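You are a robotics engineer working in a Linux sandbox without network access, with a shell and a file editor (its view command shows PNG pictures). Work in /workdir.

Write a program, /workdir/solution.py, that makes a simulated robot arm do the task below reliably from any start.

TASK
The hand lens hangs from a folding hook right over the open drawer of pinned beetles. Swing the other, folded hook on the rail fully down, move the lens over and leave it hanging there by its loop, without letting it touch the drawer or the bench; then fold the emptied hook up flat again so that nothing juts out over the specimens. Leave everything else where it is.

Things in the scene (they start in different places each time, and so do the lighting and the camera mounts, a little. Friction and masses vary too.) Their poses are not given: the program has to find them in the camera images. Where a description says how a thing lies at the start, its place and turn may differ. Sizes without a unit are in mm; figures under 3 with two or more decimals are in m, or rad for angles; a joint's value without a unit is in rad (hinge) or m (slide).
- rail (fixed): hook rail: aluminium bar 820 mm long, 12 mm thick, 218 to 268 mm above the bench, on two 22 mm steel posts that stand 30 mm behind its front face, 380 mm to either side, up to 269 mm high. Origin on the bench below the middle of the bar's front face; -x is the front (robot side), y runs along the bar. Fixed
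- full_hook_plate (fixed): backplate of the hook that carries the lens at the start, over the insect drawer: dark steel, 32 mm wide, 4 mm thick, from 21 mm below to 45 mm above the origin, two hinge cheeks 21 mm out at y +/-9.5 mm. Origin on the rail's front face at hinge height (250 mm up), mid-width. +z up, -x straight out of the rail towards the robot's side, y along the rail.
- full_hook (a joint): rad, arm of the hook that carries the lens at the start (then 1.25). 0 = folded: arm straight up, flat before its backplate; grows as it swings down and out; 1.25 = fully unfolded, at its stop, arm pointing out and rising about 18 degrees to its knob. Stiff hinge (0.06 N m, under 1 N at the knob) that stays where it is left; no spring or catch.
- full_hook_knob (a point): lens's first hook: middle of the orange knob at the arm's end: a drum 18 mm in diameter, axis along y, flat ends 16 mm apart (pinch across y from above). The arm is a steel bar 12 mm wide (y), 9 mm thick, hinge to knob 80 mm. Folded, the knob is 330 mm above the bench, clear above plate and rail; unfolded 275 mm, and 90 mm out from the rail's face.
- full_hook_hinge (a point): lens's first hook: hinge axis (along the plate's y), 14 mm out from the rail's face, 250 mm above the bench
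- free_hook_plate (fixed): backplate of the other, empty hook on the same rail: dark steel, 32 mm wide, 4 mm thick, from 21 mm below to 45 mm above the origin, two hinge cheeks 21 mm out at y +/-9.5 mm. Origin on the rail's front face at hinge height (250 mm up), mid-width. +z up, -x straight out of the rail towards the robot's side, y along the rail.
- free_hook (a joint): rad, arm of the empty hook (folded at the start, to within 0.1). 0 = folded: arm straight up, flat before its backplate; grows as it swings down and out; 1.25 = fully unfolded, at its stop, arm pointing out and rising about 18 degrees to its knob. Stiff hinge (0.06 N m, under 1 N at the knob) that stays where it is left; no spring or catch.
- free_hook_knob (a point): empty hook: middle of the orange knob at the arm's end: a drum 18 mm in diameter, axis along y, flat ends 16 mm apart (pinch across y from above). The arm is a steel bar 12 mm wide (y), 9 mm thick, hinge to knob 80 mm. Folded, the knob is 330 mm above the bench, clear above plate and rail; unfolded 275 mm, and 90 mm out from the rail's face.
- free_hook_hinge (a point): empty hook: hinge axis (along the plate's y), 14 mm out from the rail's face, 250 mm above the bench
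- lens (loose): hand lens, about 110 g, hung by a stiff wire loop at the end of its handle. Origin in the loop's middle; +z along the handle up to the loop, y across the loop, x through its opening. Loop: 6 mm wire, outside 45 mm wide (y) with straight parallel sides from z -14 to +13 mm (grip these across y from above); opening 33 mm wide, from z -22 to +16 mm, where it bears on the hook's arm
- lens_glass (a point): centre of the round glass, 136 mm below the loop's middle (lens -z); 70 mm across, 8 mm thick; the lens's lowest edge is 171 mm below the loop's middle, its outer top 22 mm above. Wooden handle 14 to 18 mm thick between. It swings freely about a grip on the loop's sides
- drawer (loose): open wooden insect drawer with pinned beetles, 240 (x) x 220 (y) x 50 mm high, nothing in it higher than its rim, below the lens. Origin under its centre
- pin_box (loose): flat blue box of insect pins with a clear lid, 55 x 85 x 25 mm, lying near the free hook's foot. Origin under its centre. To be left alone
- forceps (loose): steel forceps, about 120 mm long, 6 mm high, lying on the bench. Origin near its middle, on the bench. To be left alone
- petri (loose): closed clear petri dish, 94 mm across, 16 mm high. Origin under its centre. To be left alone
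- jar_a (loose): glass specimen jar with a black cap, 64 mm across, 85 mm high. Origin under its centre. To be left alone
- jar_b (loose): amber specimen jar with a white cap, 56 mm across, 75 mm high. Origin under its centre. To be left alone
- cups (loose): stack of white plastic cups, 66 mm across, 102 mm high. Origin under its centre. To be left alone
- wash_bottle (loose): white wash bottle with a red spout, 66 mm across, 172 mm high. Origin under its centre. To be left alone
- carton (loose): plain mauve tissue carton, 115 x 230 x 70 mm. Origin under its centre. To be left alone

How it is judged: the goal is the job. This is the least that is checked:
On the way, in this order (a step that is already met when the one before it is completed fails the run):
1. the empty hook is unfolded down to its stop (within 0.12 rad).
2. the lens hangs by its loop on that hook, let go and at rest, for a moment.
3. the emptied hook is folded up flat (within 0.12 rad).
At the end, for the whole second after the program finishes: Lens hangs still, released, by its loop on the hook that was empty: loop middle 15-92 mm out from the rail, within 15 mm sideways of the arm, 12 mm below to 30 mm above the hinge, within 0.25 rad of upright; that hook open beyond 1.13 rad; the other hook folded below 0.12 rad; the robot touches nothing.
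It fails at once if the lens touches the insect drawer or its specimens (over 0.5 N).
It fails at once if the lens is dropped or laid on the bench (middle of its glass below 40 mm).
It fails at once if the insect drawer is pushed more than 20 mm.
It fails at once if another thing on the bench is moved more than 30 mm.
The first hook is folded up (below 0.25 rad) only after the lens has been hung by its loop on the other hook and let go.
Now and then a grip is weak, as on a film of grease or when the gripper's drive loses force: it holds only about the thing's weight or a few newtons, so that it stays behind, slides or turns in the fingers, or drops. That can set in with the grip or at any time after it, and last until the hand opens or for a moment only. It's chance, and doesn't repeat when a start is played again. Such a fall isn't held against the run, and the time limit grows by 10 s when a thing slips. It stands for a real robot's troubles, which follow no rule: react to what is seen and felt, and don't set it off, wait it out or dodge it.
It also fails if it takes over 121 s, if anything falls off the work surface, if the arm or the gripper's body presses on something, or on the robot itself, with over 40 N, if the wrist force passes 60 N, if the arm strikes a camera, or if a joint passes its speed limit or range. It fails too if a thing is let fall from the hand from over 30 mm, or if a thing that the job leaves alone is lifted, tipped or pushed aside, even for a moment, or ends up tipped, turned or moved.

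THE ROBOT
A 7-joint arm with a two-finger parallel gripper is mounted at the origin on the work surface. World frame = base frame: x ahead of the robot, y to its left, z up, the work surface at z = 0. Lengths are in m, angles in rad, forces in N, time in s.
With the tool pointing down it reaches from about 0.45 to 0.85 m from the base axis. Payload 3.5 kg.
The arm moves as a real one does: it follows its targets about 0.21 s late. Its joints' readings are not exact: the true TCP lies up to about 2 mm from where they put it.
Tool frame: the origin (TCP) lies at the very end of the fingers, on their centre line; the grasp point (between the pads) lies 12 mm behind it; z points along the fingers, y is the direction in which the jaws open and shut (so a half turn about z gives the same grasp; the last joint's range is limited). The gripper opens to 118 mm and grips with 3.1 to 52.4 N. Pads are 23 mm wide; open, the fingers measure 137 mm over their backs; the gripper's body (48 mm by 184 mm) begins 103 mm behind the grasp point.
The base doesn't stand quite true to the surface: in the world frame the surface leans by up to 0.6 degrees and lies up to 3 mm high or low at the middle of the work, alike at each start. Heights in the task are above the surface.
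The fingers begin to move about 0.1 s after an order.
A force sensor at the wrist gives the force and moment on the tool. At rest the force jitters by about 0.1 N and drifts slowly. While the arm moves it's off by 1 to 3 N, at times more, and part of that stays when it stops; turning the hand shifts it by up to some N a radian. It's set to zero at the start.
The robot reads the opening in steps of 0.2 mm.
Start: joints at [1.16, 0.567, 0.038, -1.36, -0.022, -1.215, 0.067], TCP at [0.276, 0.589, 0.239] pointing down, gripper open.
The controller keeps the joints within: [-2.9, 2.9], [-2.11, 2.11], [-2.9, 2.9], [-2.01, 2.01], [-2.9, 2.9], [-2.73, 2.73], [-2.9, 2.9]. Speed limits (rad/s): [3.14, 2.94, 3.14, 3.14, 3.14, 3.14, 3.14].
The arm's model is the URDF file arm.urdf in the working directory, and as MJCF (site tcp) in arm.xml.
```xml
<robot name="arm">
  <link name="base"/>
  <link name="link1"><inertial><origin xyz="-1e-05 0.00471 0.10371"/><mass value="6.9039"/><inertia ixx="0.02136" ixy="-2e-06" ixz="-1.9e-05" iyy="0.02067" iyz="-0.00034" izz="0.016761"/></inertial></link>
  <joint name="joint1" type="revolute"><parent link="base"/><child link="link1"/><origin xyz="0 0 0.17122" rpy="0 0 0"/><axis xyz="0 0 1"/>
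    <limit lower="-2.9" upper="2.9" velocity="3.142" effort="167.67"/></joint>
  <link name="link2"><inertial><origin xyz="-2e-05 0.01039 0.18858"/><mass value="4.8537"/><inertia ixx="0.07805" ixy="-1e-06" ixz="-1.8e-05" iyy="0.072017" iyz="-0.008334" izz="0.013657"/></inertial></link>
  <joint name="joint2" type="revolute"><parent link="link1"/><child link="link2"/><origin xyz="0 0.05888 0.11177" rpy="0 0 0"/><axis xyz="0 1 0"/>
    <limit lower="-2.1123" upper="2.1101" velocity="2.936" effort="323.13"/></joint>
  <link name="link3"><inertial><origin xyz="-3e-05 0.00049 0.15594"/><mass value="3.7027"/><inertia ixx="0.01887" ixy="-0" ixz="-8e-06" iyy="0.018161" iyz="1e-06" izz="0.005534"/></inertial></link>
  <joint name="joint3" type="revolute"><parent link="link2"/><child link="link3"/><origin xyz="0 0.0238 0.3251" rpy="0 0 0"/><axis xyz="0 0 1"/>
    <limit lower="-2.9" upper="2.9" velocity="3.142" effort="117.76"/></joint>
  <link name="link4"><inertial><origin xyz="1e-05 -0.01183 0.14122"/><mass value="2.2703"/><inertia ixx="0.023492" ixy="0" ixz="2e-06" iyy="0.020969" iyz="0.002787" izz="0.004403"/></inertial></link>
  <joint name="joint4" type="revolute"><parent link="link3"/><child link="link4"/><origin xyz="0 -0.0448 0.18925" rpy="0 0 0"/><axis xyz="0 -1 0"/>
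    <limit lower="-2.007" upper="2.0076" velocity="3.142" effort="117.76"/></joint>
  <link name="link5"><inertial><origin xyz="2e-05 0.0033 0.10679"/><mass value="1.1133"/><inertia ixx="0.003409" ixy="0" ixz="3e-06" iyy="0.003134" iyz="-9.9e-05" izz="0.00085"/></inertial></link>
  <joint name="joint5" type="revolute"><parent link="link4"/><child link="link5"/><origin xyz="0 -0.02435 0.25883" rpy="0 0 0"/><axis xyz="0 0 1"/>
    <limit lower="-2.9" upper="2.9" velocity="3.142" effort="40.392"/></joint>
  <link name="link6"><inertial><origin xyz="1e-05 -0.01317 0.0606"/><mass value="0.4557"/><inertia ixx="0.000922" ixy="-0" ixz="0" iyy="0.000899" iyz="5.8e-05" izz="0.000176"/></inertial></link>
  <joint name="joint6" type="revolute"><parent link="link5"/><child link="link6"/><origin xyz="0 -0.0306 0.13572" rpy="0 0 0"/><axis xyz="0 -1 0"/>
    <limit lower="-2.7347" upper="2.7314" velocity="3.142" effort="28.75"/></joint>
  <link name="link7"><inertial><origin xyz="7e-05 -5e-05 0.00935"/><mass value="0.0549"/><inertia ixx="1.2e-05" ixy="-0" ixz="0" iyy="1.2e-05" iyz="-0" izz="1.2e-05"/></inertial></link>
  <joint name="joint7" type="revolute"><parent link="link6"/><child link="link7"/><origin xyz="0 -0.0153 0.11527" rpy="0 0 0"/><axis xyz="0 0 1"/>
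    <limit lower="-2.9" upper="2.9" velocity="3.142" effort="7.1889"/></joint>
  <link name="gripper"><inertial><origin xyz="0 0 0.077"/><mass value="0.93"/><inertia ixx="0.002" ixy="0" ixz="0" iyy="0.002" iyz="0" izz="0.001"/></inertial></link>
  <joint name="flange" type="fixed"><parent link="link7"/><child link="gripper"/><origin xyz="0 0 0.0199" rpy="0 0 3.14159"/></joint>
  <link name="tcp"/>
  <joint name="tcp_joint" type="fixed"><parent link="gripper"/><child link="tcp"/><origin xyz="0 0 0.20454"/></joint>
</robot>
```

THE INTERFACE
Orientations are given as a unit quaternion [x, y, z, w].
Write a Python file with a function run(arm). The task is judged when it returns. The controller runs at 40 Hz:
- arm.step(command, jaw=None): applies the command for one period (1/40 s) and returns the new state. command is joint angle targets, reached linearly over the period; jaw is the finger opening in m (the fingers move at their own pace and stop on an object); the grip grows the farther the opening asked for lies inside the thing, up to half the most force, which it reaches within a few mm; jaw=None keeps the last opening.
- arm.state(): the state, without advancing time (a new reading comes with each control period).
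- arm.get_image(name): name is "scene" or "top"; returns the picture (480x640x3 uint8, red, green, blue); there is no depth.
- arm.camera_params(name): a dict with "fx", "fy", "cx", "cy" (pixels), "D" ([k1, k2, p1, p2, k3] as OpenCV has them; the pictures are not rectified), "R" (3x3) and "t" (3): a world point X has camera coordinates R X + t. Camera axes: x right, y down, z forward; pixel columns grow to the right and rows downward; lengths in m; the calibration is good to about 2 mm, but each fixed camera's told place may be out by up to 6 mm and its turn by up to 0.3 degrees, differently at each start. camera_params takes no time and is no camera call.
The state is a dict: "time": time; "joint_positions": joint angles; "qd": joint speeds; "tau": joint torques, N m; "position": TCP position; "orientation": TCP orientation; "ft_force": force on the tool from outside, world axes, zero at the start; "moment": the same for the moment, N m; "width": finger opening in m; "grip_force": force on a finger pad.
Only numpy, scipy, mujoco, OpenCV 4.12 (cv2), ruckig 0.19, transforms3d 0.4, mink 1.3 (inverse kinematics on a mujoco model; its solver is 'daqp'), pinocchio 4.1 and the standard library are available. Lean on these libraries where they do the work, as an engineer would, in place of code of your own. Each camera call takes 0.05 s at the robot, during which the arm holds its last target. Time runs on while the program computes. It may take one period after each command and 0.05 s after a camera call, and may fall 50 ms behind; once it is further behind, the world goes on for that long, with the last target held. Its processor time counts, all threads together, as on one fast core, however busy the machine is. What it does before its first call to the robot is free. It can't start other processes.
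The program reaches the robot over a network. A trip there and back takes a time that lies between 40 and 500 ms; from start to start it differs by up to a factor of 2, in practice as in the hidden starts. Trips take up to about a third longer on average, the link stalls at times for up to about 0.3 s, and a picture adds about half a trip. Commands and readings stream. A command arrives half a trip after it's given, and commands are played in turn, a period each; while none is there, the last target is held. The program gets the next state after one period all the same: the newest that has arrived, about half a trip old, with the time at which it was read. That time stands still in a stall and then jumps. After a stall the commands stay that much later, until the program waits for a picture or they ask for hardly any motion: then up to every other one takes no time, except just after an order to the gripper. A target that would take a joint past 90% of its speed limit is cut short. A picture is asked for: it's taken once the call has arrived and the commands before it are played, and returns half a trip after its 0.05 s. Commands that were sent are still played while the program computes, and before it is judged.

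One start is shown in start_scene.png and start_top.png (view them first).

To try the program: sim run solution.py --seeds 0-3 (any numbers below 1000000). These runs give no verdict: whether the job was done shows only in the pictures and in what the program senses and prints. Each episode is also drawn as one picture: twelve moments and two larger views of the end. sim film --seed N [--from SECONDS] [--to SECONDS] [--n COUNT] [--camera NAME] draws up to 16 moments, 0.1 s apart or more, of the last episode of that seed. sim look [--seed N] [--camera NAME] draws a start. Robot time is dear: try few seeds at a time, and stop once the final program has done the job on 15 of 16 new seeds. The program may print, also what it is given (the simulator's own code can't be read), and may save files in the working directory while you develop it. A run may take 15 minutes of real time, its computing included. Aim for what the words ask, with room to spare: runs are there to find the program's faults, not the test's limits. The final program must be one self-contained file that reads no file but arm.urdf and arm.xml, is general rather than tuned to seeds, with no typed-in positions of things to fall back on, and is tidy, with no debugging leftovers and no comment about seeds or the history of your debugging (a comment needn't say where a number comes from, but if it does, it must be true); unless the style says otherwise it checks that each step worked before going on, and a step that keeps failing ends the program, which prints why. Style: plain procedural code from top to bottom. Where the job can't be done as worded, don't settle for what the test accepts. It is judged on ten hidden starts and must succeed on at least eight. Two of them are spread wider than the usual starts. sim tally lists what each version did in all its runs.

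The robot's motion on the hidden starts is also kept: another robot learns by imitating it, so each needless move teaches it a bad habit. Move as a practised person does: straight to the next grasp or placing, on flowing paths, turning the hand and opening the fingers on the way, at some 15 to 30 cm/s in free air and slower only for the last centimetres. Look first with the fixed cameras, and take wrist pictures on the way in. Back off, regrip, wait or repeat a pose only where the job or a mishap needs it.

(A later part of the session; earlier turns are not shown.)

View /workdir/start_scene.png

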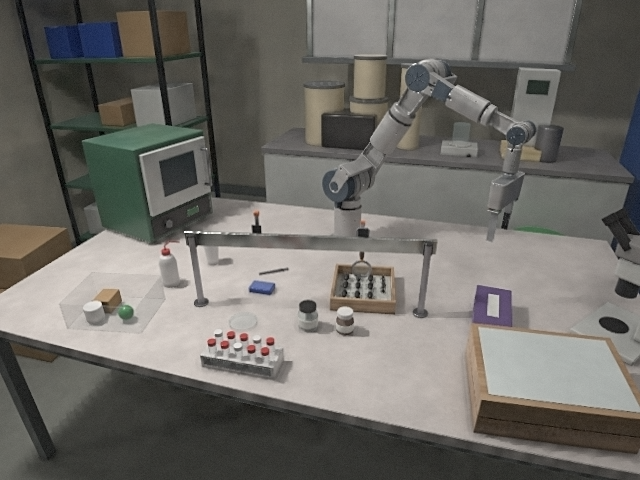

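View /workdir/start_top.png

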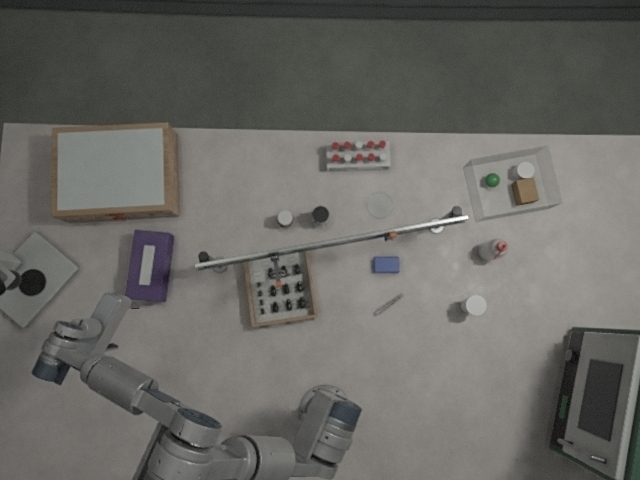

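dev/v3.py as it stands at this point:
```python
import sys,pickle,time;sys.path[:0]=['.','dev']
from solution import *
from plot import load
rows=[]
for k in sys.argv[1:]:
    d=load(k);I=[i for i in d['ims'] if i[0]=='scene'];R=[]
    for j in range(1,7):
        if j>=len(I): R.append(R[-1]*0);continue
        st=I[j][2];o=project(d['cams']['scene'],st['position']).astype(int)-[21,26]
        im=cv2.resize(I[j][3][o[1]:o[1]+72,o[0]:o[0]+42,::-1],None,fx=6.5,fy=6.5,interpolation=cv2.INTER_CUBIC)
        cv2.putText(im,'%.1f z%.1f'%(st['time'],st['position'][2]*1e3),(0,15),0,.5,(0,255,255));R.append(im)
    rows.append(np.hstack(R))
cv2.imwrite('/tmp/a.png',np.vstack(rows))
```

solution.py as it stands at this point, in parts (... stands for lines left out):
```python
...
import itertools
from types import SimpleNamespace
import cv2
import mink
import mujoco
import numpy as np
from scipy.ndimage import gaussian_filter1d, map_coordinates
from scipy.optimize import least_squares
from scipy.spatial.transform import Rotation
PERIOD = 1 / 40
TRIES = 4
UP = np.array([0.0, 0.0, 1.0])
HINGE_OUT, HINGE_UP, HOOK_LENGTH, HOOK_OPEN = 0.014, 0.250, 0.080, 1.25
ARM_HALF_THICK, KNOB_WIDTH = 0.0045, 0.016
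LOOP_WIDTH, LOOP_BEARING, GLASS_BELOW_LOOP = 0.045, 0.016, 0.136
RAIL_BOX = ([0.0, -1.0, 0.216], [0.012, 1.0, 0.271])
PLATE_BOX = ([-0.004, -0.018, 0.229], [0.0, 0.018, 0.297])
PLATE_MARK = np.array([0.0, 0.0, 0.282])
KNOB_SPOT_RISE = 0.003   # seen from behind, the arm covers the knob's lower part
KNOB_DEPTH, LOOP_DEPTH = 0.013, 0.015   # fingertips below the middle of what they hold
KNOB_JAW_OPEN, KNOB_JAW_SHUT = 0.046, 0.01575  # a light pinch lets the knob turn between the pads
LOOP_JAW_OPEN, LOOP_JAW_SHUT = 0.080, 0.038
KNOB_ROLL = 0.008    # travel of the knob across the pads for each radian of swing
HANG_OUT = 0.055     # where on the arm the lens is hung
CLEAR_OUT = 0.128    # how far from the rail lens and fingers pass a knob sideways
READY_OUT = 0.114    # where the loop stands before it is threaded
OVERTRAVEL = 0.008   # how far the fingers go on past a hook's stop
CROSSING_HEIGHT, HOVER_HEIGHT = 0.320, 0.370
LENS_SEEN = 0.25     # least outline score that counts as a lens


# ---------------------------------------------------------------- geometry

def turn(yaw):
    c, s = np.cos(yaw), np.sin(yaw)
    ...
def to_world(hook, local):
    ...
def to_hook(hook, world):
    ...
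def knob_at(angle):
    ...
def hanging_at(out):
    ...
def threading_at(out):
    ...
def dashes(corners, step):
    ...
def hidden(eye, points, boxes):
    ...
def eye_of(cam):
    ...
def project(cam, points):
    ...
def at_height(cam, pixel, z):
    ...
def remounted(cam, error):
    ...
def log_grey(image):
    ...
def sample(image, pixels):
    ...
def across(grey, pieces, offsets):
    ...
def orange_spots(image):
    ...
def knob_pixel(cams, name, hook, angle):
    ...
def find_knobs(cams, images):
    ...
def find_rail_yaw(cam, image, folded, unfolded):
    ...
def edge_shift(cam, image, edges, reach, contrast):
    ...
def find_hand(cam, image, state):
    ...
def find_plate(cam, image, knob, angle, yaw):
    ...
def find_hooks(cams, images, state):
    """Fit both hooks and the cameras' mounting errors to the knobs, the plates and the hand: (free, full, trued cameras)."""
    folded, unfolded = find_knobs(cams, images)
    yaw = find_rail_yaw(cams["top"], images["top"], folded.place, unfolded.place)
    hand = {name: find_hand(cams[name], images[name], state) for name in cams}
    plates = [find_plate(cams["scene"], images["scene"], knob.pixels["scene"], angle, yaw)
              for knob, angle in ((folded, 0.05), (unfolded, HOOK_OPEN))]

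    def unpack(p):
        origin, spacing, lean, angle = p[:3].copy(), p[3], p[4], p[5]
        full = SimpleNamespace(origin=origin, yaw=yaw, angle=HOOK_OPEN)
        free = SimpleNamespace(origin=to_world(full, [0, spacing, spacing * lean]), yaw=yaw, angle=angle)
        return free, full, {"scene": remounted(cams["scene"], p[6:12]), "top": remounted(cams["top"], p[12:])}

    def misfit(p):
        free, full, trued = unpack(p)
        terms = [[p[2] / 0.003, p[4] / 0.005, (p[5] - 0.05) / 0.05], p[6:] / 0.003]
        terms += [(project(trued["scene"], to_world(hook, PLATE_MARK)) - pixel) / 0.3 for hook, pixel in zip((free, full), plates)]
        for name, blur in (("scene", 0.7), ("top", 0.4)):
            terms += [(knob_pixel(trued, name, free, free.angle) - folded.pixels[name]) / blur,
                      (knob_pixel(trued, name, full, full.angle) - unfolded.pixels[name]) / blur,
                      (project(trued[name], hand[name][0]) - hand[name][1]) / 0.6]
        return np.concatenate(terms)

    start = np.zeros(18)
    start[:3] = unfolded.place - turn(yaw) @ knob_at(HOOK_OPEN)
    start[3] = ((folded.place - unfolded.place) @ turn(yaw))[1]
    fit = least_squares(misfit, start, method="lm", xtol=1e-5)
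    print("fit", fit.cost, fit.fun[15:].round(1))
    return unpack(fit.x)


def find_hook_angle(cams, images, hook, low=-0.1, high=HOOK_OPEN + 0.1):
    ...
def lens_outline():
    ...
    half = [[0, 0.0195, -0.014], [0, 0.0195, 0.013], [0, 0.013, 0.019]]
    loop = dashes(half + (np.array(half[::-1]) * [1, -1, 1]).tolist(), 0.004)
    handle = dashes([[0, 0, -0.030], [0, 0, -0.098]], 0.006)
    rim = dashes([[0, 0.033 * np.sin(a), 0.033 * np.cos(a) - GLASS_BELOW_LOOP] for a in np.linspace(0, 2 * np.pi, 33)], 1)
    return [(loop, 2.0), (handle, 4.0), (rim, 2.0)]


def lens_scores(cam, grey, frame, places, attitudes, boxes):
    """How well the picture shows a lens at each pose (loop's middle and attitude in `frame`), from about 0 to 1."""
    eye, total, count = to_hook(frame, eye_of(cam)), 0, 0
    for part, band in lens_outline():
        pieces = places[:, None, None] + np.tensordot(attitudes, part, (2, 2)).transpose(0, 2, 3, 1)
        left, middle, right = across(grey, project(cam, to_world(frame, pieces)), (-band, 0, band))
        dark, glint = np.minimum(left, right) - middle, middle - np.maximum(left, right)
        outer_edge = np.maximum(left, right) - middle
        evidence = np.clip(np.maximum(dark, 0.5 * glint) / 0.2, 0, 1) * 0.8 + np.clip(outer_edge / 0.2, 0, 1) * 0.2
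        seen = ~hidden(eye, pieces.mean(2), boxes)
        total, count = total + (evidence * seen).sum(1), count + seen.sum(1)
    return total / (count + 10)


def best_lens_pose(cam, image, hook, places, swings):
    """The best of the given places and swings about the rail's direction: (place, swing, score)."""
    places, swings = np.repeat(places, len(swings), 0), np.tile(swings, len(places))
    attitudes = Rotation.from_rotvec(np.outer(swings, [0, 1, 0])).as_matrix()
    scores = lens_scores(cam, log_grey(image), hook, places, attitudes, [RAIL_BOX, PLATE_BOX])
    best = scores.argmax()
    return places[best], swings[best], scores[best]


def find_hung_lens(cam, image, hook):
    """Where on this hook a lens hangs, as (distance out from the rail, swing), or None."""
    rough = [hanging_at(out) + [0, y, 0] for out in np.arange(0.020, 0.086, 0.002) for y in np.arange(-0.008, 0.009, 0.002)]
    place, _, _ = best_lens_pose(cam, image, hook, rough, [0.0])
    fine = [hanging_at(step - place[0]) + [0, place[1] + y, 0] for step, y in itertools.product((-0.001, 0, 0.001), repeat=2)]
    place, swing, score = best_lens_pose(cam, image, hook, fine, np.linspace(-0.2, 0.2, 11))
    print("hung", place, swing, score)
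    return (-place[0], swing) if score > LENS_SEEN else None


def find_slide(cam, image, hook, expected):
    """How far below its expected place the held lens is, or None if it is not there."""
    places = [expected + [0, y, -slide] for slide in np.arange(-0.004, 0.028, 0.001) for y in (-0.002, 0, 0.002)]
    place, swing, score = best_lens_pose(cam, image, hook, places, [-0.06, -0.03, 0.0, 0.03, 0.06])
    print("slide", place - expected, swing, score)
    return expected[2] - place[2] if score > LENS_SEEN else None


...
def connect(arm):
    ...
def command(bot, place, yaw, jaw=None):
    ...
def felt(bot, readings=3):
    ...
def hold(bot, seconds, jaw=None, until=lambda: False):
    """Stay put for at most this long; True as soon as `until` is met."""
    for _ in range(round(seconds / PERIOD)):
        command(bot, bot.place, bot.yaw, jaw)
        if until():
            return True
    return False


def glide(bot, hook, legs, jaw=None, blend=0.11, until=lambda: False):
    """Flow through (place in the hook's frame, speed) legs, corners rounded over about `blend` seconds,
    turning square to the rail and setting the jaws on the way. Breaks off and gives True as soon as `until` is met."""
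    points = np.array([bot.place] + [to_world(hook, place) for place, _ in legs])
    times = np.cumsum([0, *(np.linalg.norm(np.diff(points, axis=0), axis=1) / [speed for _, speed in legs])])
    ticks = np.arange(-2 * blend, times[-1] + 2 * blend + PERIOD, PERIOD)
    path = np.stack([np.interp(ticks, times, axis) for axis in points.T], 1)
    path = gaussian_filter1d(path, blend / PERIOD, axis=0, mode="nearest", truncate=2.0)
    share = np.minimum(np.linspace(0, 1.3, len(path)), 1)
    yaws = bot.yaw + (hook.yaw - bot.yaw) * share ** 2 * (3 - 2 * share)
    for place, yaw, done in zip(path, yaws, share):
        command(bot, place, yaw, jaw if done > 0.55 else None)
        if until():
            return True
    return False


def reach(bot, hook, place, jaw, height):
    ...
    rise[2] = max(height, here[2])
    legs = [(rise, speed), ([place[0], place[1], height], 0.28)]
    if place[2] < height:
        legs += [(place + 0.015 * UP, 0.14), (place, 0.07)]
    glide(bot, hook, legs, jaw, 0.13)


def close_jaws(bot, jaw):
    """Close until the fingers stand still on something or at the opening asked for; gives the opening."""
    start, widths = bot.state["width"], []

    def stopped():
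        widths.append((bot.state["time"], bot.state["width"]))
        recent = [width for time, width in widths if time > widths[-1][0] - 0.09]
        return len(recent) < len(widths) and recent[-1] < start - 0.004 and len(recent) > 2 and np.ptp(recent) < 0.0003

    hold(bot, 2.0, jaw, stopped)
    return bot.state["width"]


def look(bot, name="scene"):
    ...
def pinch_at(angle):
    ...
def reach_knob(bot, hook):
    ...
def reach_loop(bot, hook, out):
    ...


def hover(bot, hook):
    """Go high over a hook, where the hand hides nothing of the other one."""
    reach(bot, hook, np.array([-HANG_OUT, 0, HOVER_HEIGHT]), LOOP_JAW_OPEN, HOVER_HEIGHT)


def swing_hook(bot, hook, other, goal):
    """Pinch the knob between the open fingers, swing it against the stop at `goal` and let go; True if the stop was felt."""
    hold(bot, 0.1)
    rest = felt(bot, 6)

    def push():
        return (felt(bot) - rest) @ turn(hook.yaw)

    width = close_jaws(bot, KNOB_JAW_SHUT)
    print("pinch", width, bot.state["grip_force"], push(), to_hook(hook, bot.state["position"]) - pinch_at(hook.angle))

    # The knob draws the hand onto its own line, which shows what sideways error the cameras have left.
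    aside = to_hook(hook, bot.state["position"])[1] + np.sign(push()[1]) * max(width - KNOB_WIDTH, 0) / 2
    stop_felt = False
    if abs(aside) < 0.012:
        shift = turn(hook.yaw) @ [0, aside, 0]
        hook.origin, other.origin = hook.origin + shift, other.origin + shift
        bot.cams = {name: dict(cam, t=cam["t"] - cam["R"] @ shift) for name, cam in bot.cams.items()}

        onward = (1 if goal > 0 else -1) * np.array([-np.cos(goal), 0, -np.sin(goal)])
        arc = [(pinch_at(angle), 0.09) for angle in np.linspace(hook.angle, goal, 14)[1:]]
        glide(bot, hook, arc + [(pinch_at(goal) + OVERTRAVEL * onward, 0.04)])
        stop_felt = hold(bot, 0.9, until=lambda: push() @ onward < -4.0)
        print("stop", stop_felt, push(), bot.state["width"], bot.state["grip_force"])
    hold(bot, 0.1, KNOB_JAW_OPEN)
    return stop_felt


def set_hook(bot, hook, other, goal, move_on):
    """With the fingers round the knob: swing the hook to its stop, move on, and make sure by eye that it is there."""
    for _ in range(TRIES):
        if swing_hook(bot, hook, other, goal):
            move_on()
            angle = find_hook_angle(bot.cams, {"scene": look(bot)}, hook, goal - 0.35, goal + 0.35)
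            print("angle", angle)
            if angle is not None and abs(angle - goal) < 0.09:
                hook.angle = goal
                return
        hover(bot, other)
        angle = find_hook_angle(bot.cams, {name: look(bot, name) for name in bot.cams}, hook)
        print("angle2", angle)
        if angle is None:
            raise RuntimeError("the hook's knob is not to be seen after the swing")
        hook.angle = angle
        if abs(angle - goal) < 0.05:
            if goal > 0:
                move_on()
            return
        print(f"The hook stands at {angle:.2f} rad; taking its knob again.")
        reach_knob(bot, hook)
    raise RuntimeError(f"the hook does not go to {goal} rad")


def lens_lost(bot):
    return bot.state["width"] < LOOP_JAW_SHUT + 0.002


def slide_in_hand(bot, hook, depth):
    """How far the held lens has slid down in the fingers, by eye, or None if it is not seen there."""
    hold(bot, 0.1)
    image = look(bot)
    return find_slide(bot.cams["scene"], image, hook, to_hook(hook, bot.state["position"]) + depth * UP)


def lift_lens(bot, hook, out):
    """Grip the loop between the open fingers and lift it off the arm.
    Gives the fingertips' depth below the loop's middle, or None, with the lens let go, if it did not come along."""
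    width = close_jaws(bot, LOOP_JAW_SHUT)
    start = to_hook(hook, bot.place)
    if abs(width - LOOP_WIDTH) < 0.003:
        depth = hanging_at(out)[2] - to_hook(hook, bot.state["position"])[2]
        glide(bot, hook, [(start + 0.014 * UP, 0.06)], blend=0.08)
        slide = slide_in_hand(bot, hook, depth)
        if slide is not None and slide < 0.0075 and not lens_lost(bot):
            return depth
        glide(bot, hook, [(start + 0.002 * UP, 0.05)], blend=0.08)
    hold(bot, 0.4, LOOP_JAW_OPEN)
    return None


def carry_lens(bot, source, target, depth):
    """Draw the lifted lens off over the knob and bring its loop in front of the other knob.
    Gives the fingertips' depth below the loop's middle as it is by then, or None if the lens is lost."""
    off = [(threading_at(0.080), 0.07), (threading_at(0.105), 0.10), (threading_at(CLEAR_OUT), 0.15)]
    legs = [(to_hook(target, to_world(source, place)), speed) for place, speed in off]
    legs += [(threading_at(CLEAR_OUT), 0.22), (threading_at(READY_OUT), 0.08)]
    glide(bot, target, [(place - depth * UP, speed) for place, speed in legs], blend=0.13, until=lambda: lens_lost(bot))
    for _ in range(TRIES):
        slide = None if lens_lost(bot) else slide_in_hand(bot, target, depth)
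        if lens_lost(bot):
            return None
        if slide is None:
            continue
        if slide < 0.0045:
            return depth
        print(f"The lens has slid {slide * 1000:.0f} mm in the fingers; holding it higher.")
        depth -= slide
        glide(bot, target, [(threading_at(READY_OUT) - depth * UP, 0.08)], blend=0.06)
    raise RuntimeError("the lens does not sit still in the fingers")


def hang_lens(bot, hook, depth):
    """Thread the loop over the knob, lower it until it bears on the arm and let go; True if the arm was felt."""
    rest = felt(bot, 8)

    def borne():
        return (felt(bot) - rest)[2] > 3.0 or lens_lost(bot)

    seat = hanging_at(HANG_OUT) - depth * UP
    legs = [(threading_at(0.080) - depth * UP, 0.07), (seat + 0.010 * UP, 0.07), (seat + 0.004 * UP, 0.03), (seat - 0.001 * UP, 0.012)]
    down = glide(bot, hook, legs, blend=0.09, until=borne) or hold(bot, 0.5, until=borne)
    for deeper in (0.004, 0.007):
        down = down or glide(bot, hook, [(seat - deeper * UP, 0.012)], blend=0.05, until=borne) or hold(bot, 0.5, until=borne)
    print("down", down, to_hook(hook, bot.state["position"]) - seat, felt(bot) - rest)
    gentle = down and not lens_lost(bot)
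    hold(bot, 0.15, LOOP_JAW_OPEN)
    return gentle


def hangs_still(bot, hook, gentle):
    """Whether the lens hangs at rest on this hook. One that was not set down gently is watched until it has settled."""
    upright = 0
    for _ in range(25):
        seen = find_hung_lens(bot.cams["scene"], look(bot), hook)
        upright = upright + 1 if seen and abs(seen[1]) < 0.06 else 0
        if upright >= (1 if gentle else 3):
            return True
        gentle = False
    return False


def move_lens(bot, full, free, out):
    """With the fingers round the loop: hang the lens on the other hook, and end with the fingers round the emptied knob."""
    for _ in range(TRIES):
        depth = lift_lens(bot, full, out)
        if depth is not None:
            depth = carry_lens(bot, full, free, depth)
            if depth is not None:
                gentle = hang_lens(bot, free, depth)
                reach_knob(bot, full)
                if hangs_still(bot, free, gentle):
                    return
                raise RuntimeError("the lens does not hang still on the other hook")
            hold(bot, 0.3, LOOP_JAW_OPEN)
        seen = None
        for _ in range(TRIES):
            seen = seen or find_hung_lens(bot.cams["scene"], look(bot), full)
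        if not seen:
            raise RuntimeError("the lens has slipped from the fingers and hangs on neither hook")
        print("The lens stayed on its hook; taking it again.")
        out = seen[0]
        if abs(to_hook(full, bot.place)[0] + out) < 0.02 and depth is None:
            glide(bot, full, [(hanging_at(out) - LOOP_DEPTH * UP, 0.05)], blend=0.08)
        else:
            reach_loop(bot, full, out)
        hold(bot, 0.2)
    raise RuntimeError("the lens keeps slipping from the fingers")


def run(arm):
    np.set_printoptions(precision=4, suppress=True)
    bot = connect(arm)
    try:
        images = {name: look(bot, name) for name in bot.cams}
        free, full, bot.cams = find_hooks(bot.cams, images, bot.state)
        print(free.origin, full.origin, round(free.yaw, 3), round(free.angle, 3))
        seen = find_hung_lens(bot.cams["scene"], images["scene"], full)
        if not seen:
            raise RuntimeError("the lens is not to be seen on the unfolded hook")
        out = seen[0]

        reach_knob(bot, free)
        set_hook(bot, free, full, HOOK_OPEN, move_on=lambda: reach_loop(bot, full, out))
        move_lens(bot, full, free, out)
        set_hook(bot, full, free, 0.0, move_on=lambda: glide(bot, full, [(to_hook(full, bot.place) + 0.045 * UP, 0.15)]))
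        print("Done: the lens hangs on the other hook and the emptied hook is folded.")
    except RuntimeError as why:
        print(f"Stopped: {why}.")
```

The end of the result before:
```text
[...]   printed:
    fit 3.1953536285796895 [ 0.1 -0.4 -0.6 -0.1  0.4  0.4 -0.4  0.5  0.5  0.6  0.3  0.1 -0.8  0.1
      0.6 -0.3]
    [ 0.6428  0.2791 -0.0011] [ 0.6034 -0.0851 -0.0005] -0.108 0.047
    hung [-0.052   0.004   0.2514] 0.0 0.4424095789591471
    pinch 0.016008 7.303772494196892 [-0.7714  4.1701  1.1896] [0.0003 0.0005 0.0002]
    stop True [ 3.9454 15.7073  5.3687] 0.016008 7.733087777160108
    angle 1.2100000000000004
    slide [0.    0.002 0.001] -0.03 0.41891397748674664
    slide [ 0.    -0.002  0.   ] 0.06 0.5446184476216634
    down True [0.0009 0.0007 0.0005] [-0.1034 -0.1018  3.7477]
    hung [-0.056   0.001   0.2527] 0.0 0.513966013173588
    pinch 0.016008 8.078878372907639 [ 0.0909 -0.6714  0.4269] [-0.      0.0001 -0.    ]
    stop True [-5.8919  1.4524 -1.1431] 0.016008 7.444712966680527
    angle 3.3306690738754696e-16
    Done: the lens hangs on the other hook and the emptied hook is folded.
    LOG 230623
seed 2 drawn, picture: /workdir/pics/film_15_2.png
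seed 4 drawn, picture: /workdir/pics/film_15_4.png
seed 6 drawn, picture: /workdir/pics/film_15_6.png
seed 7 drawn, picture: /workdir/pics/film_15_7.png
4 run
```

```bash
cd /workdir; python dev/plot.py 279808; python dev/v3.py 041679 025122 230623
```

View /tmp/p.png

View /tmp/a.png

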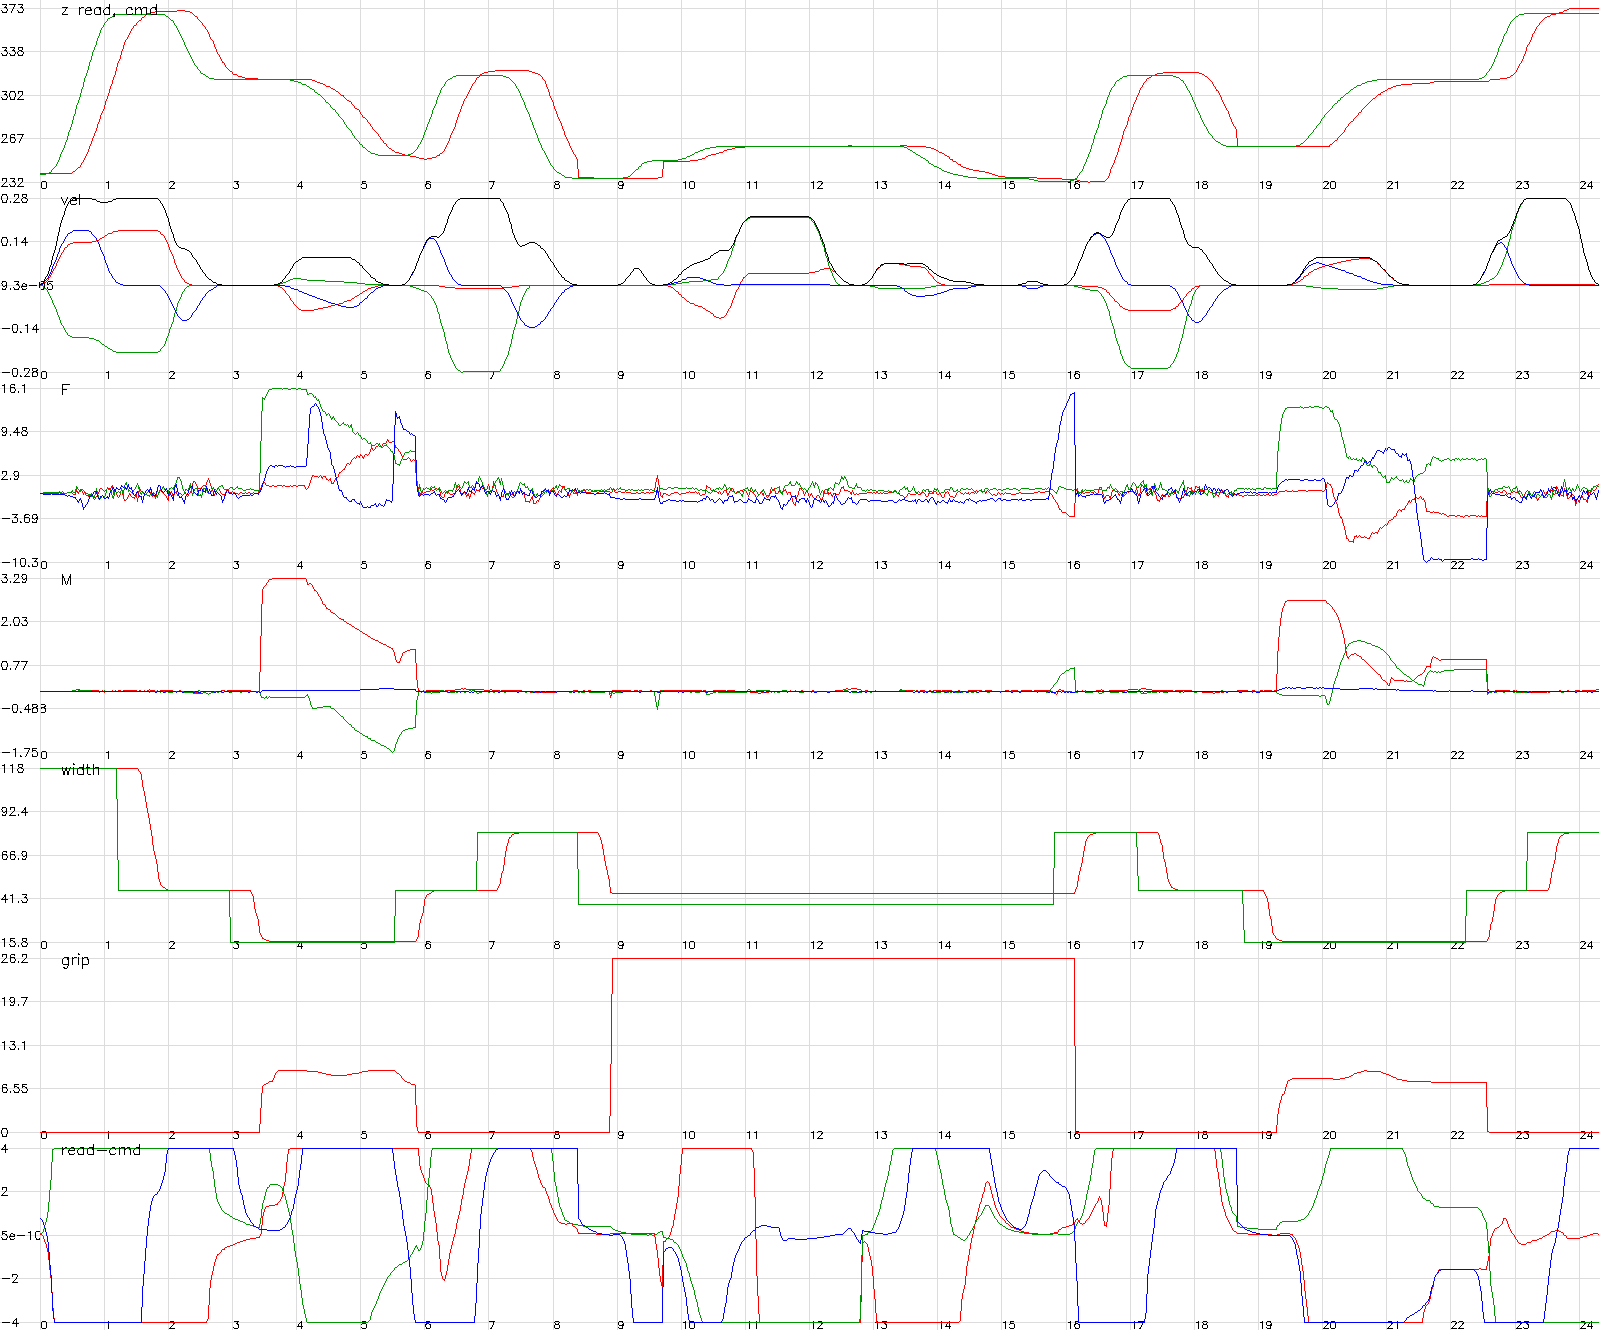

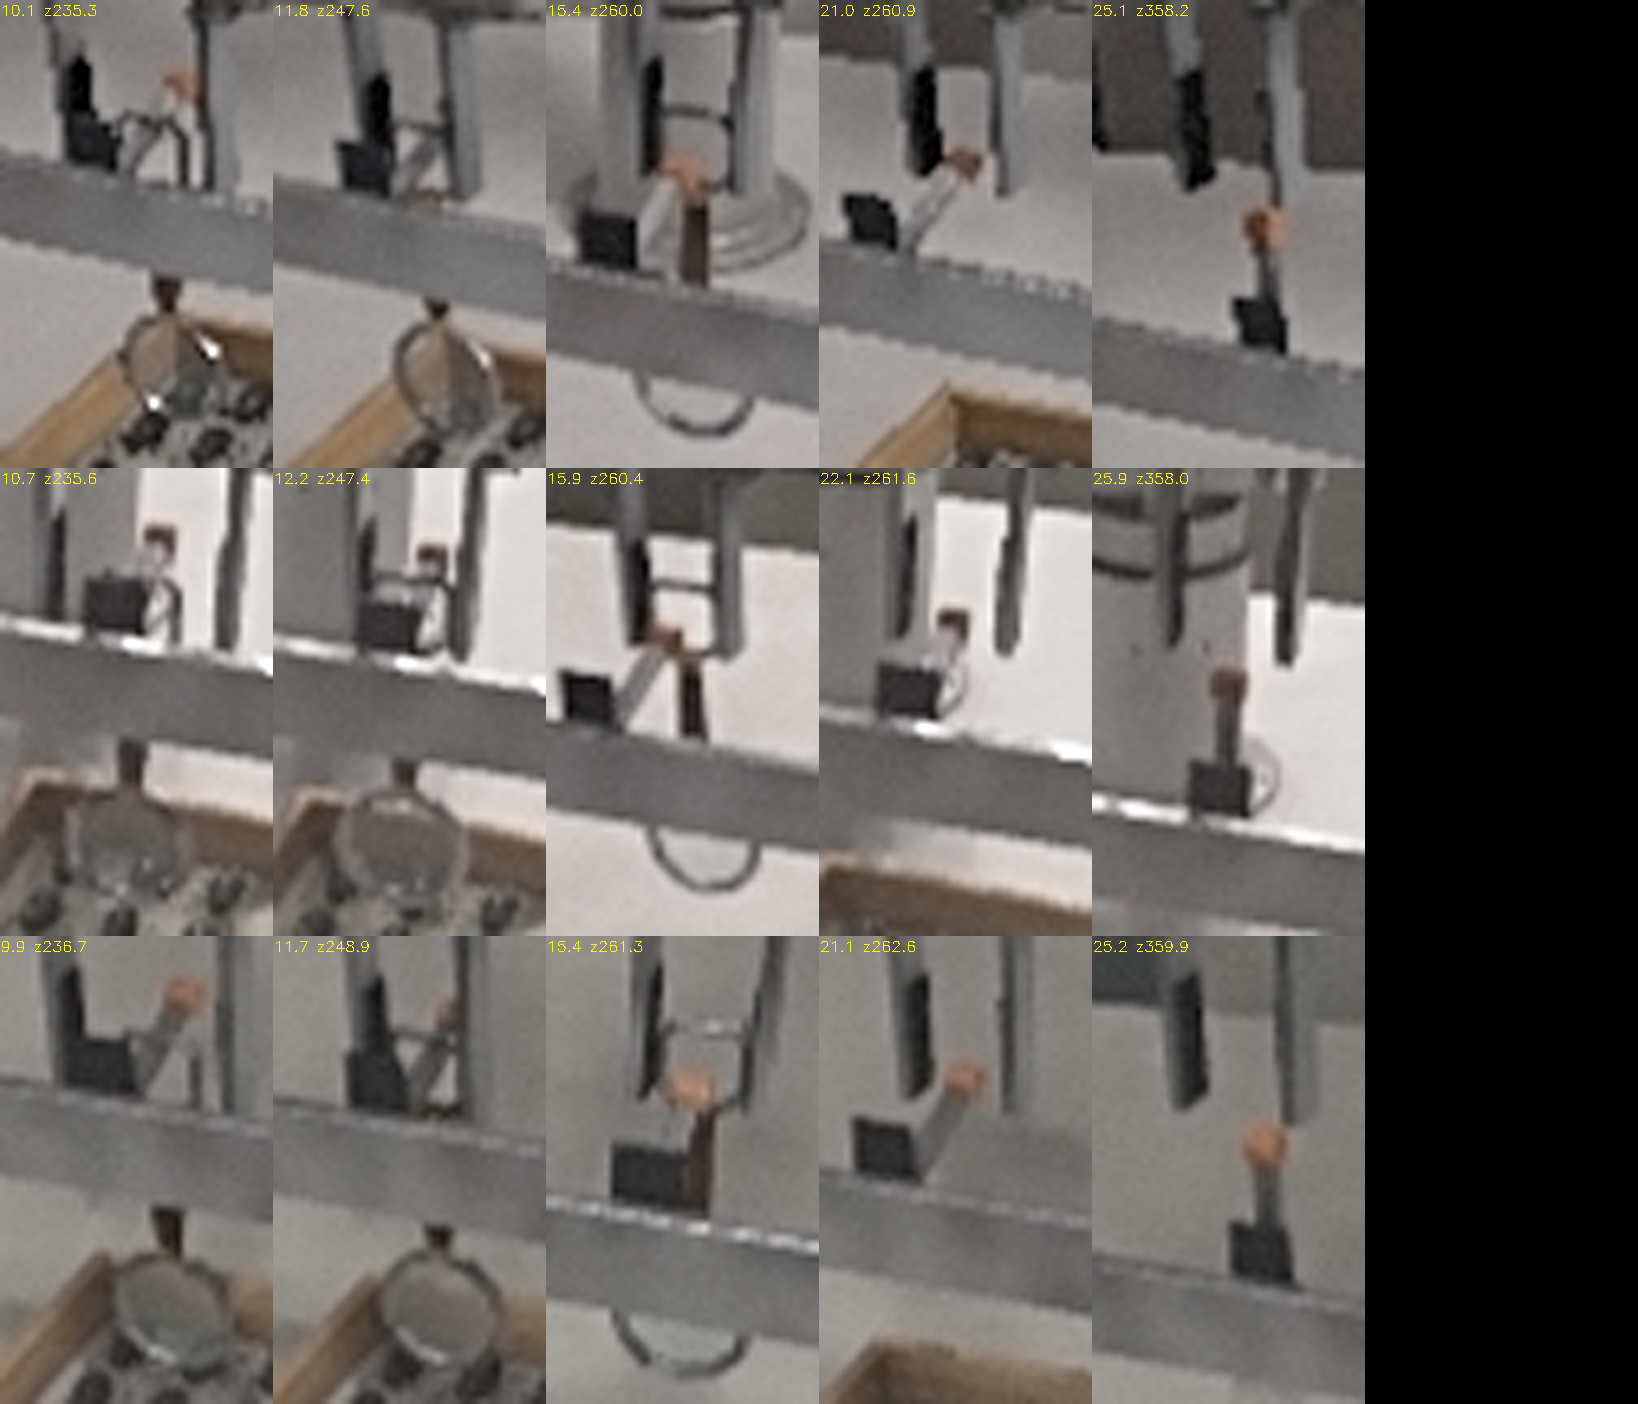

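```bash
cd /workdir; python - <<'E'
import re
s=open('solution.py').read()
def rep(a,b):
    global s
    assert s.count(a)==1,a
    s=s.replace(a,b)
for k in ('fit','hung','slide'):
    s,n=re.subn(r' *print\("%s",.*\n'%k,'',s);assert n==1
rep('''    fit = least_squares(misfit, start, method="lm", xtol=1e-5)
    return unpack(fit.x)''','''    return unpack(least_squares(misfit, start, method="lm", xtol=1e-5).x)''')
rep('LENS_SEEN = 0.25 ','LENS_SEEN = 0.2  ')
a=s.index('def lens_scores');b=s.index('def find_hung_lens')
s=s[:a]+'''def best_lens_pose(cam, image, hook, places, swings):
    """Of these places for the loop's middle and swings about the rail's direction, those at which the picture
    best shows the lens's dark or glinting lines: (place, swing, score from 0 to 1)."""
    places, swings = np.repeat(places, len(swings), 0), np.tile(swings, len(places))
    attitudes = Rotation.from_rotvec(np.outer(swings, [0, 1, 0])).as_matrix()
    grey, eye, total, count = log_grey(image), to_hook(hook, eye_of(cam)), 0, 0
    for part, band in lens_outline():
        pieces = places[:, None, None] + np.tensordot(attitudes, part, (2, 2)).transpose(0, 2, 3, 1)
        left, middle, right = across(grey, project(cam, to_world(hook, pieces)), (-band, 0, band))
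        dark_line, dark_edge = np.minimum(left, right) - middle, np.maximum(left, right) - middle
        evidence = 0.8 * np.clip(np.maximum(dark_line, -0.5 * dark_edge) / 0.2, 0, 1) + 0.2 * np.clip(dark_edge / 0.2, 0, 1)
        seen = ~hidden(eye, pieces.mean(2), [RAIL_BOX, PLATE_BOX])
        total, count = total + (evidence * seen).sum(1), count + seen.sum(1)
    scores = total / (count + 10)
    best = scores.argmax()
    return places[best], swings[best], scores[best]


'''+s[b:]
a=s.index('def swing_hook')
s=s[:a]+'''def swing_hook(bot, hook, other, goal):
    """Pinch the knob between the open fingers, swing it against the stop at `goal` and let go.
    Gives whether the knob stayed in the fingers and whether the stop was felt."""
    rest = felt(bot, 6)

    def push():
        return (felt(bot) - rest) @ turn(hook.yaw)

    # The knob draws the hand onto its own line, which shows what sideways error the cameras have left.
    width = close_jaws(bot, KNOB_JAW_SHUT)
    aside = to_hook(hook, bot.state["position"])[1] + np.sign(push()[1]) * max(width - KNOB_WIDTH, 0) / 2
    held = stop_felt = False
    if abs(aside) < 0.012:
        shift = turn(hook.yaw) @ [0, aside, 0]
        hook.origin, other.origin = hook.origin + shift, other.origin + shift
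        bot.cams = {name: dict(cam, t=cam["t"] - cam["R"] @ shift) for name, cam in bot.cams.items()}

        onward = (1 if goal > 0 else -1) * np.array([-np.cos(goal), 0, -np.sin(goal)])
        arc = [(pinch_at(angle), 0.09) for angle in np.linspace(hook.angle, goal, 14)[1:]]
        glide(bot, hook, arc + [(pinch_at(goal) + OVERTRAVEL * onward, 0.04)])
        hold(bot, 0.1)
        stop_felt = hold(bot, 0.5, until=lambda: push() @ onward < -3.0)
        held = bot.state["grip_force"] > 2.0
    hold(bot, 0.1, KNOB_JAW_OPEN)
    return held, stop_felt


def set_hook(bot, hook, other, goal, move_on):
    """With the fingers round the knob: swing the hook to its stop, move on, and make sure by eye that it is there."""
    for _ in range(TRIES):
        held, stop_felt = swing_hook(bot, hook, other, goal)
        if held:
            move_on()
            angle = find_hook_angle(bot.cams, {"scene": look(bot)}, hook, goal - 0.35, goal + 0.35)
            if angle is not None and abs(angle - goal) < (0.095 if stop_felt else 0.055):
                return
        hover(bot, other)
        hook.angle = find_hook_angle(bot.cams, {name: look(bot, name) for name in bot.cams}, hook)
        if hook.angle is None:
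            raise RuntimeError("the hook's knob is not to be seen after the swing")
        if abs(hook.angle - goal) < 0.055:
            return
        print(f"The hook stands at {hook.angle:.2f} rad; taking its knob again.")
        reach_knob(bot, hook)
    raise RuntimeError(f"the hook does not go to {goal} rad")


def lens_lost(bot):
    return bot.state["width"] < LOOP_JAW_SHUT + 0.002


def slide_in_hand(bot, hook, depth):
    """How far the held lens has slid down in the fingers, by eye, or None if it is not seen there."""
    hold(bot, 0.1)
    image = look(bot)
    return find_slide(bot.cams["scene"], image, hook, to_hook(hook, bot.state["position"]) + depth * UP)


def lift_lens(bot, hook, out):
    """Grip the loop between the open fingers and lift it off the arm.
    Gives the fingertips' depth below the loop's middle, or None if the grip is no good."""
    width = close_jaws(bot, LOOP_JAW_SHUT)
    if abs(width - LOOP_WIDTH) > 0.003 or bot.state["grip_force"] < 10:
        return None
    start = to_hook(hook, bot.place)
    depth = hanging_at(out)[2] - to_hook(hook, bot.state["position"])[2]
    glide(bot, hook, [(start + 0.014 * UP, 0.06)], blend=0.08)
    slide = slide_in_hand(bot, hook, depth)
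    if slide is not None and slide < 0.0065 and not lens_lost(bot) and bot.state["grip_force"] > 10:
        return depth
    glide(bot, hook, [(start, 0.05)], blend=0.08)
    return None


def carry_lens(bot, source, target, depth):
    """Draw the lifted lens off over the knob and bring its loop in front of the other knob.
    Gives the fingertips' depth below the loop's middle as it is by then, or None if the lens is lost."""
    off = [(threading_at(0.080), 0.07), (threading_at(0.105), 0.10), (threading_at(CLEAR_OUT), 0.15)]
    legs = [(to_hook(target, to_world(source, place)), speed) for place, speed in off]
    legs += [(threading_at(CLEAR_OUT), 0.22), (threading_at(READY_OUT), 0.08)]
    if glide(bot, target, [(place - depth * UP, speed) for place, speed in legs], blend=0.13, until=lambda: lens_lost(bot)):
        return None
    for _ in range(TRIES):
        slide = slide_in_hand(bot, target, depth)
        if lens_lost(bot):
            return None
        if slide is not None:
            if slide > 0.0055:
                print(f"The lens has slid {slide * 1000:.0f} mm in the fingers; holding it higher.")
                depth -= slide
                glide(bot, target, [(threading_at(READY_OUT) - depth * UP, 0.08)], blend=0.06)
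            return depth
    raise RuntimeError("the lens is not to be seen in the fingers")


def hang_lens(bot, hook, depth):
    """Thread the loop over the knob, lower it until it bears on the arm and let go; True if it was set down gently."""
    rest = felt(bot, 8)

    def borne():
        past_knob = to_hook(hook, bot.state["position"])[0] > -0.075
        return lens_lost(bot) or (past_knob and (felt(bot) - rest)[2] > 3.0)

    seat = hanging_at(HANG_OUT) - depth * UP
    legs = [(threading_at(0.080) - depth * UP, 0.07), (seat + 0.010 * UP, 0.07),
            (seat + 0.003 * UP, 0.03), (seat - 0.003 * UP, 0.012)]
    down = glide(bot, hook, legs, blend=0.09, until=borne) or hold(bot, 0.6, until=borne)
    for deeper in (0.006, 0.009):
        down = down or glide(bot, hook, [(seat - deeper * UP, 0.012)], blend=0.05, until=borne) or hold(bot, 0.5, until=borne)
    if not down and not find_hung_lens(bot.cams["scene"], look(bot), hook):
        raise RuntimeError("the loop is neither felt nor seen on the other hook, so the lens is not let go")
    gentle = down and not lens_lost(bot)
    hold(bot, 0.15, LOOP_JAW_OPEN)
    return gentle


def hangs_still(bot, hook, gentle):
    """Whether the lens hangs at rest on this hook. Unless it was set down gently and hangs upright, it is watched until it settles."""
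    swings = []
    for _ in range(25):
        seen = find_hung_lens(bot.cams["scene"], look(bot), hook)
        swings = swings + [seen[1]] if seen else []
        if (gentle and seen and abs(seen[1]) < 0.1) or (len(swings) > 2 and np.ptp(swings[-3:]) < 0.05):
            return True
        gentle = False
    return False


def move_lens(bot, full, free, out):
    """Hang the lens on the other hook, and end with the fingers round the emptied hook's knob."""
    for _ in range(TRIES):
        grip, here = hanging_at(out) - LOOP_DEPTH * UP, to_hook(full, bot.place)
        if abs(here[1]) > 0.005:
            reach_loop(bot, full, out)
        elif np.linalg.norm(here - grip) > 0.003:
            glide(bot, full, [(grip, 0.1)])

        depth = lift_lens(bot, full, out)
        if depth is not None:
            depth = carry_lens(bot, full, free, depth)
        if depth is not None:
            gentle = hang_lens(bot, free, depth)
            reach_knob(bot, full)
            if not hangs_still(bot, free, gentle):
                raise RuntimeError("the lens does not hang still on the other hook")
            return

        hold(bot, 0.4, LOOP_JAW_OPEN)
        if not hangs_still(bot, full, gentle=True):
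            raise RuntimeError("the lens has fallen from the fingers")
        print("The lens stayed on its hook; taking it again.")
        out = lens_out(bot, look(bot), full)
    raise RuntimeError("the lens keeps slipping from the fingers")


def lens_out(bot, image, hook):
    seen = find_hung_lens(bot.cams["scene"], image, hook)
    if not seen:
        raise RuntimeError("the lens is not to be seen on its hook")
    return seen[0]


def run(arm):
    bot = connect(arm)
    try:
        images = {name: look(bot, name) for name in bot.cams}
        free, full, bot.cams = find_hooks(bot.cams, images, bot.state)
        out = lens_out(bot, images["scene"], full)

        reach_knob(bot, free)
        set_hook(bot, free, full, HOOK_OPEN, move_on=lambda: reach_loop(bot, full, out))
        move_lens(bot, full, free, out)
        set_hook(bot, full, free, 0.0, move_on=lambda: glide(bot, full, [(pinch_at(0.0) + 0.045 * UP, 0.15)]))
        print("Done: the lens hangs on the other hook and the emptied hook is folded.")
    except RuntimeError as why:
        print(f"Stopped: {why}.")
'''
# hangs_still reports where the lens hangs, which saves a picture
rep('''def hangs_still(bot, hook, gentle):
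    """Whether the lens hangs at rest on this hook. Unless it was set down gently and hangs upright, it is watched until it settles."""''',
'''def lens_at_rest(bot, hook, gentle):
    """How far out from the rail the lens hangs at rest on this hook, or None.
    Unless it was set down gently and hangs upright, it is watched until it settles."""''')
rep('''            return True
        gentle = False
    return False''','''            return seen[0]
        gentle = False
    return None''')
rep('if not hangs_still(bot, free, gentle):','if lens_at_rest(bot, free, gentle) is None:')
rep('''        if not hangs_still(bot, full, gentle=True):
''','''        out = lens_at_rest(bot, full, gentle=True)
        if out is None:
''')
rep('''        out = lens_out(bot, look(bot), full)
''','')
a=s.index('def lens_out(');b=s.index('def run(');s=s[:a]+s[b:]
rep('''        out = lens_out(bot, images["scene"], full)
''','''        seen = find_hung_lens(bot.cams["scene"], images["scene"], full)
        if not seen:
            raise RuntimeError("the lens is not to be seen on the unfolded hook")
        out = seen[0]
''')
open('solution.py','w').write(s)
E
cat > dev/trace.py <<'E'

np.set_printoptions(precision=4, suppress=True, linewidth=200)
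def _fmt(r):
    if isinstance(r,(tuple,list)): return '('+', '.join(map(_fmt,r))+')'
    if isinstance(r,SimpleNamespace): return f'{r.origin} yaw {r.yaw:.3f} a {r.angle:.3f}'
    if isinstance(r,dict): return ''
    if isinstance(r,(float,np.floating)): return '%.4f'%r
    return str(r)
_last=[None]
def _wrap(n):
    f=globals()[n]
    def g(*a,**k):
        r=f(*a,**k)
        if n=='best_lens_pose': _last[0]=r; return r
        x=_fmt(_last[0]) if n in('find_slide','find_hung_lens') else ''
        if n=='close_jaws': x='grip %.1f F %s'%(a[0].state['grip_force'],a[0].state['ft_force'].round(1))
        if n=='hang_lens': x=str(to_hook(a[1],a[0].state['position'])-hanging_at(HANG_OUT)+a[2]*UP)
        print(' ',n,_fmt(r),x); return r
    globals()[n]=g
for _n in 'best_lens_pose find_hooks find_hung_lens find_slide find_hook_angle swing_hook close_jaws hang_lens'.split(): _wrap(_n)
E
cat > dev/fault.py <<'E'

_run0=run
class _F:
    """Injects weak grips by altering jaw orders."""
    def __init__(s,a): s.a=a; s.jaw=.118; s.n={'k':0,'l':0}; s.t=0
    def __getattr__(s,n): return getattr(s.a,n)
    def step(s,q,jaw=None):
        if jaw is not None and jaw!=s.jaw:
            s.jaw=jaw; s.t=0
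            if jaw==KNOB_JAW_SHUT: s.n['k']+=1
            if jaw==LOOP_JAW_SHUT: s.n['l']+=1
        s.t+=1; j=s.jaw
        if j==KNOB_JAW_SHUT and s.n['k']==1 and s.t>60: j=.019
        if j==KNOB_JAW_SHUT and s.n['k']==3 and s.t>48: j=.019
        if j==LOOP_JAW_SHUT and s.n['l']==1 and s.t>30: j=.046
        if j==LOOP_JAW_SHUT and s.n['l']==2 and 125<=s.t<125+SLIP[0]: j=SLIP[1]
        return s.a.step(q,j)
SLIP=(2,.0452)
def run(arm): _run0(_F(arm))
E
cat > dev/go.sh <<'E'
cd /workdir; cat solution.py dev/trace.py $2 dev/log.py > dev/t.py; sim run dev/t.py --seeds $1 | grep -v drawn
E
sh dev/go.sh 8,9 dev/fault.py
```

```text
seed 8: ran (44.96 s, 0.17 s of it while the program computed)
  peaks (forces smoothed over 0.04 s; joint_speed as a share of its limit): {'wrist_N': 34.35, 'joint_speed': 0.19}
  printed:
      find_hooks ([ 0.5745 -0.2098 -0.0007] yaw 0.111 a 0.069, [ 0.5386  0.1119 -0.001 ] yaw 0.111 a 1.250, ) 
      find_hung_lens (0.0510, -0.0400) ([-0.051 -0.002  0.251], -0.0400, 0.3148)
      close_jaws 0.0162 grip 14.1 F [-6.3 28.2 19.2]
      swing_hook (False, False) 
      find_hook_angle 0.6000 
    The hook stands at 0.60 rad; taking its knob again.
      close_jaws 0.0160 grip 7.7 F [-4.3  9.9  6.2]
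      swing_hook (True, True) 
      find_hook_angle 1.2000 
      close_jaws 0.0442 grip 26.2 F [-0.   1.  -0.1]
      find_slide 0.0150 ([-0.0513 -0.0022  0.2489], 0.0600, 0.3113)
      find_hung_lens (0.0530, -0.0400) ([-0.053   0.003   0.2517], -0.0400, 0.3135)
    The lens stayed on its hook; taking it again.
      close_jaws 0.0442 grip 26.2 F [-0.1  1.2 -0.1]
      find_slide 0.0010 ([-0.0514  0.0018  0.2635], -0.0300, 0.4027)
      find_slide -0.0020 ([-0.1142 -0.0012  0.2793], 0.0300, 0.6158)
      hang_lens True [ 0.0008 -0.0006 -0.0016]
      find_hung_lens (0.0570, 0.0000) ([-0.057 -0.001  0.253], 0.0000, 0.6926)
      close_jaws 0.0160 grip 7.0 F [ 2.1 -5.7  0.1]
      swing_hook (False, False) 
      find_hook_angle 0.9600 
    The hook stands at 0.96 rad; taking its knob again.
      close_jaws 0.0160 grip 7.9 F [ 0.4 -2.7  0.7]
      swing_hook (True, False) 
      find_hook_angle 0.0500 
    Done: the lens hangs on the other hook and the emptied hook is folded.
    LOG 091419
seed 9: ran (47.08 s, 0.33 s of it while the program computed)
  peaks (forces smoothed over 0.04 s; joint_speed as a share of its limit): {'wrist_N': 19.14, 'joint_speed': 0.23}
  printed:
      find_hooks ([ 0.5424 -0.1231 -0.0028] yaw 0.111 a 0.088, [ 0.501   0.2472 -0.0023] yaw 0.111 a 1.250, ) 
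      find_hung_lens (0.0510, 0.0000) ([-0.051 -0.004  0.251], 0.0000, 0.3388)
      close_jaws 0.0160 grip 7.5 F [-0.5 -0.2  1.1]
      swing_hook (False, False) 
      find_hook_angle 0.6200 
    The hook stands at 0.62 rad; taking its knob again.
      close_jaws 0.0160 grip 7.8 F [-0.5 -0.4  0.9]
      swing_hook (True, True) 
      find_hook_angle 1.2500 
      close_jaws 0.0442 grip 26.2 F [-0.   0.2 -0. ]
      find_slide 0.0160 ([-0.0512 -0.0003  0.2481], 0.0600, 0.4145)
      find_hung_lens (0.0530, 0.0000) ([-0.053   0.003   0.2517], 0.0000, 0.3685)
    The lens stayed on its hook; taking it again.
      close_jaws 0.0440 grip 26.2 F [-0.3 -0.6 -0.2]
      find_slide 0.0010 ([-0.0512 -0.0023  0.2637], 0.0000, 0.4730)
      find_slide -0.0020 ([-0.1142  0.0028  0.2793], 0.0000, 0.6463)
      hang_lens True [ 0.0018 -0.0007  0.0003]
      find_hung_lens (0.0540, 0.0400) ([-0.054  0.001  0.252], 0.0400, 0.7279)
      close_jaws 0.0160 grip 7.4 F [-1.5  2.4  0. ]
      swing_hook (False, False) 
      find_hook_angle 1.0600 
    The hook stands at 1.06 rad; taking its knob again.
      close_jaws 0.0160 grip 7.9 F [-0.9 -0.3  0.6]
      swing_hook (True, True) 
      find_hook_angle 0.0100 
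    Done: the lens hangs on the other hook and the emptied hook is folded.
    LOG 356683
2 run
```

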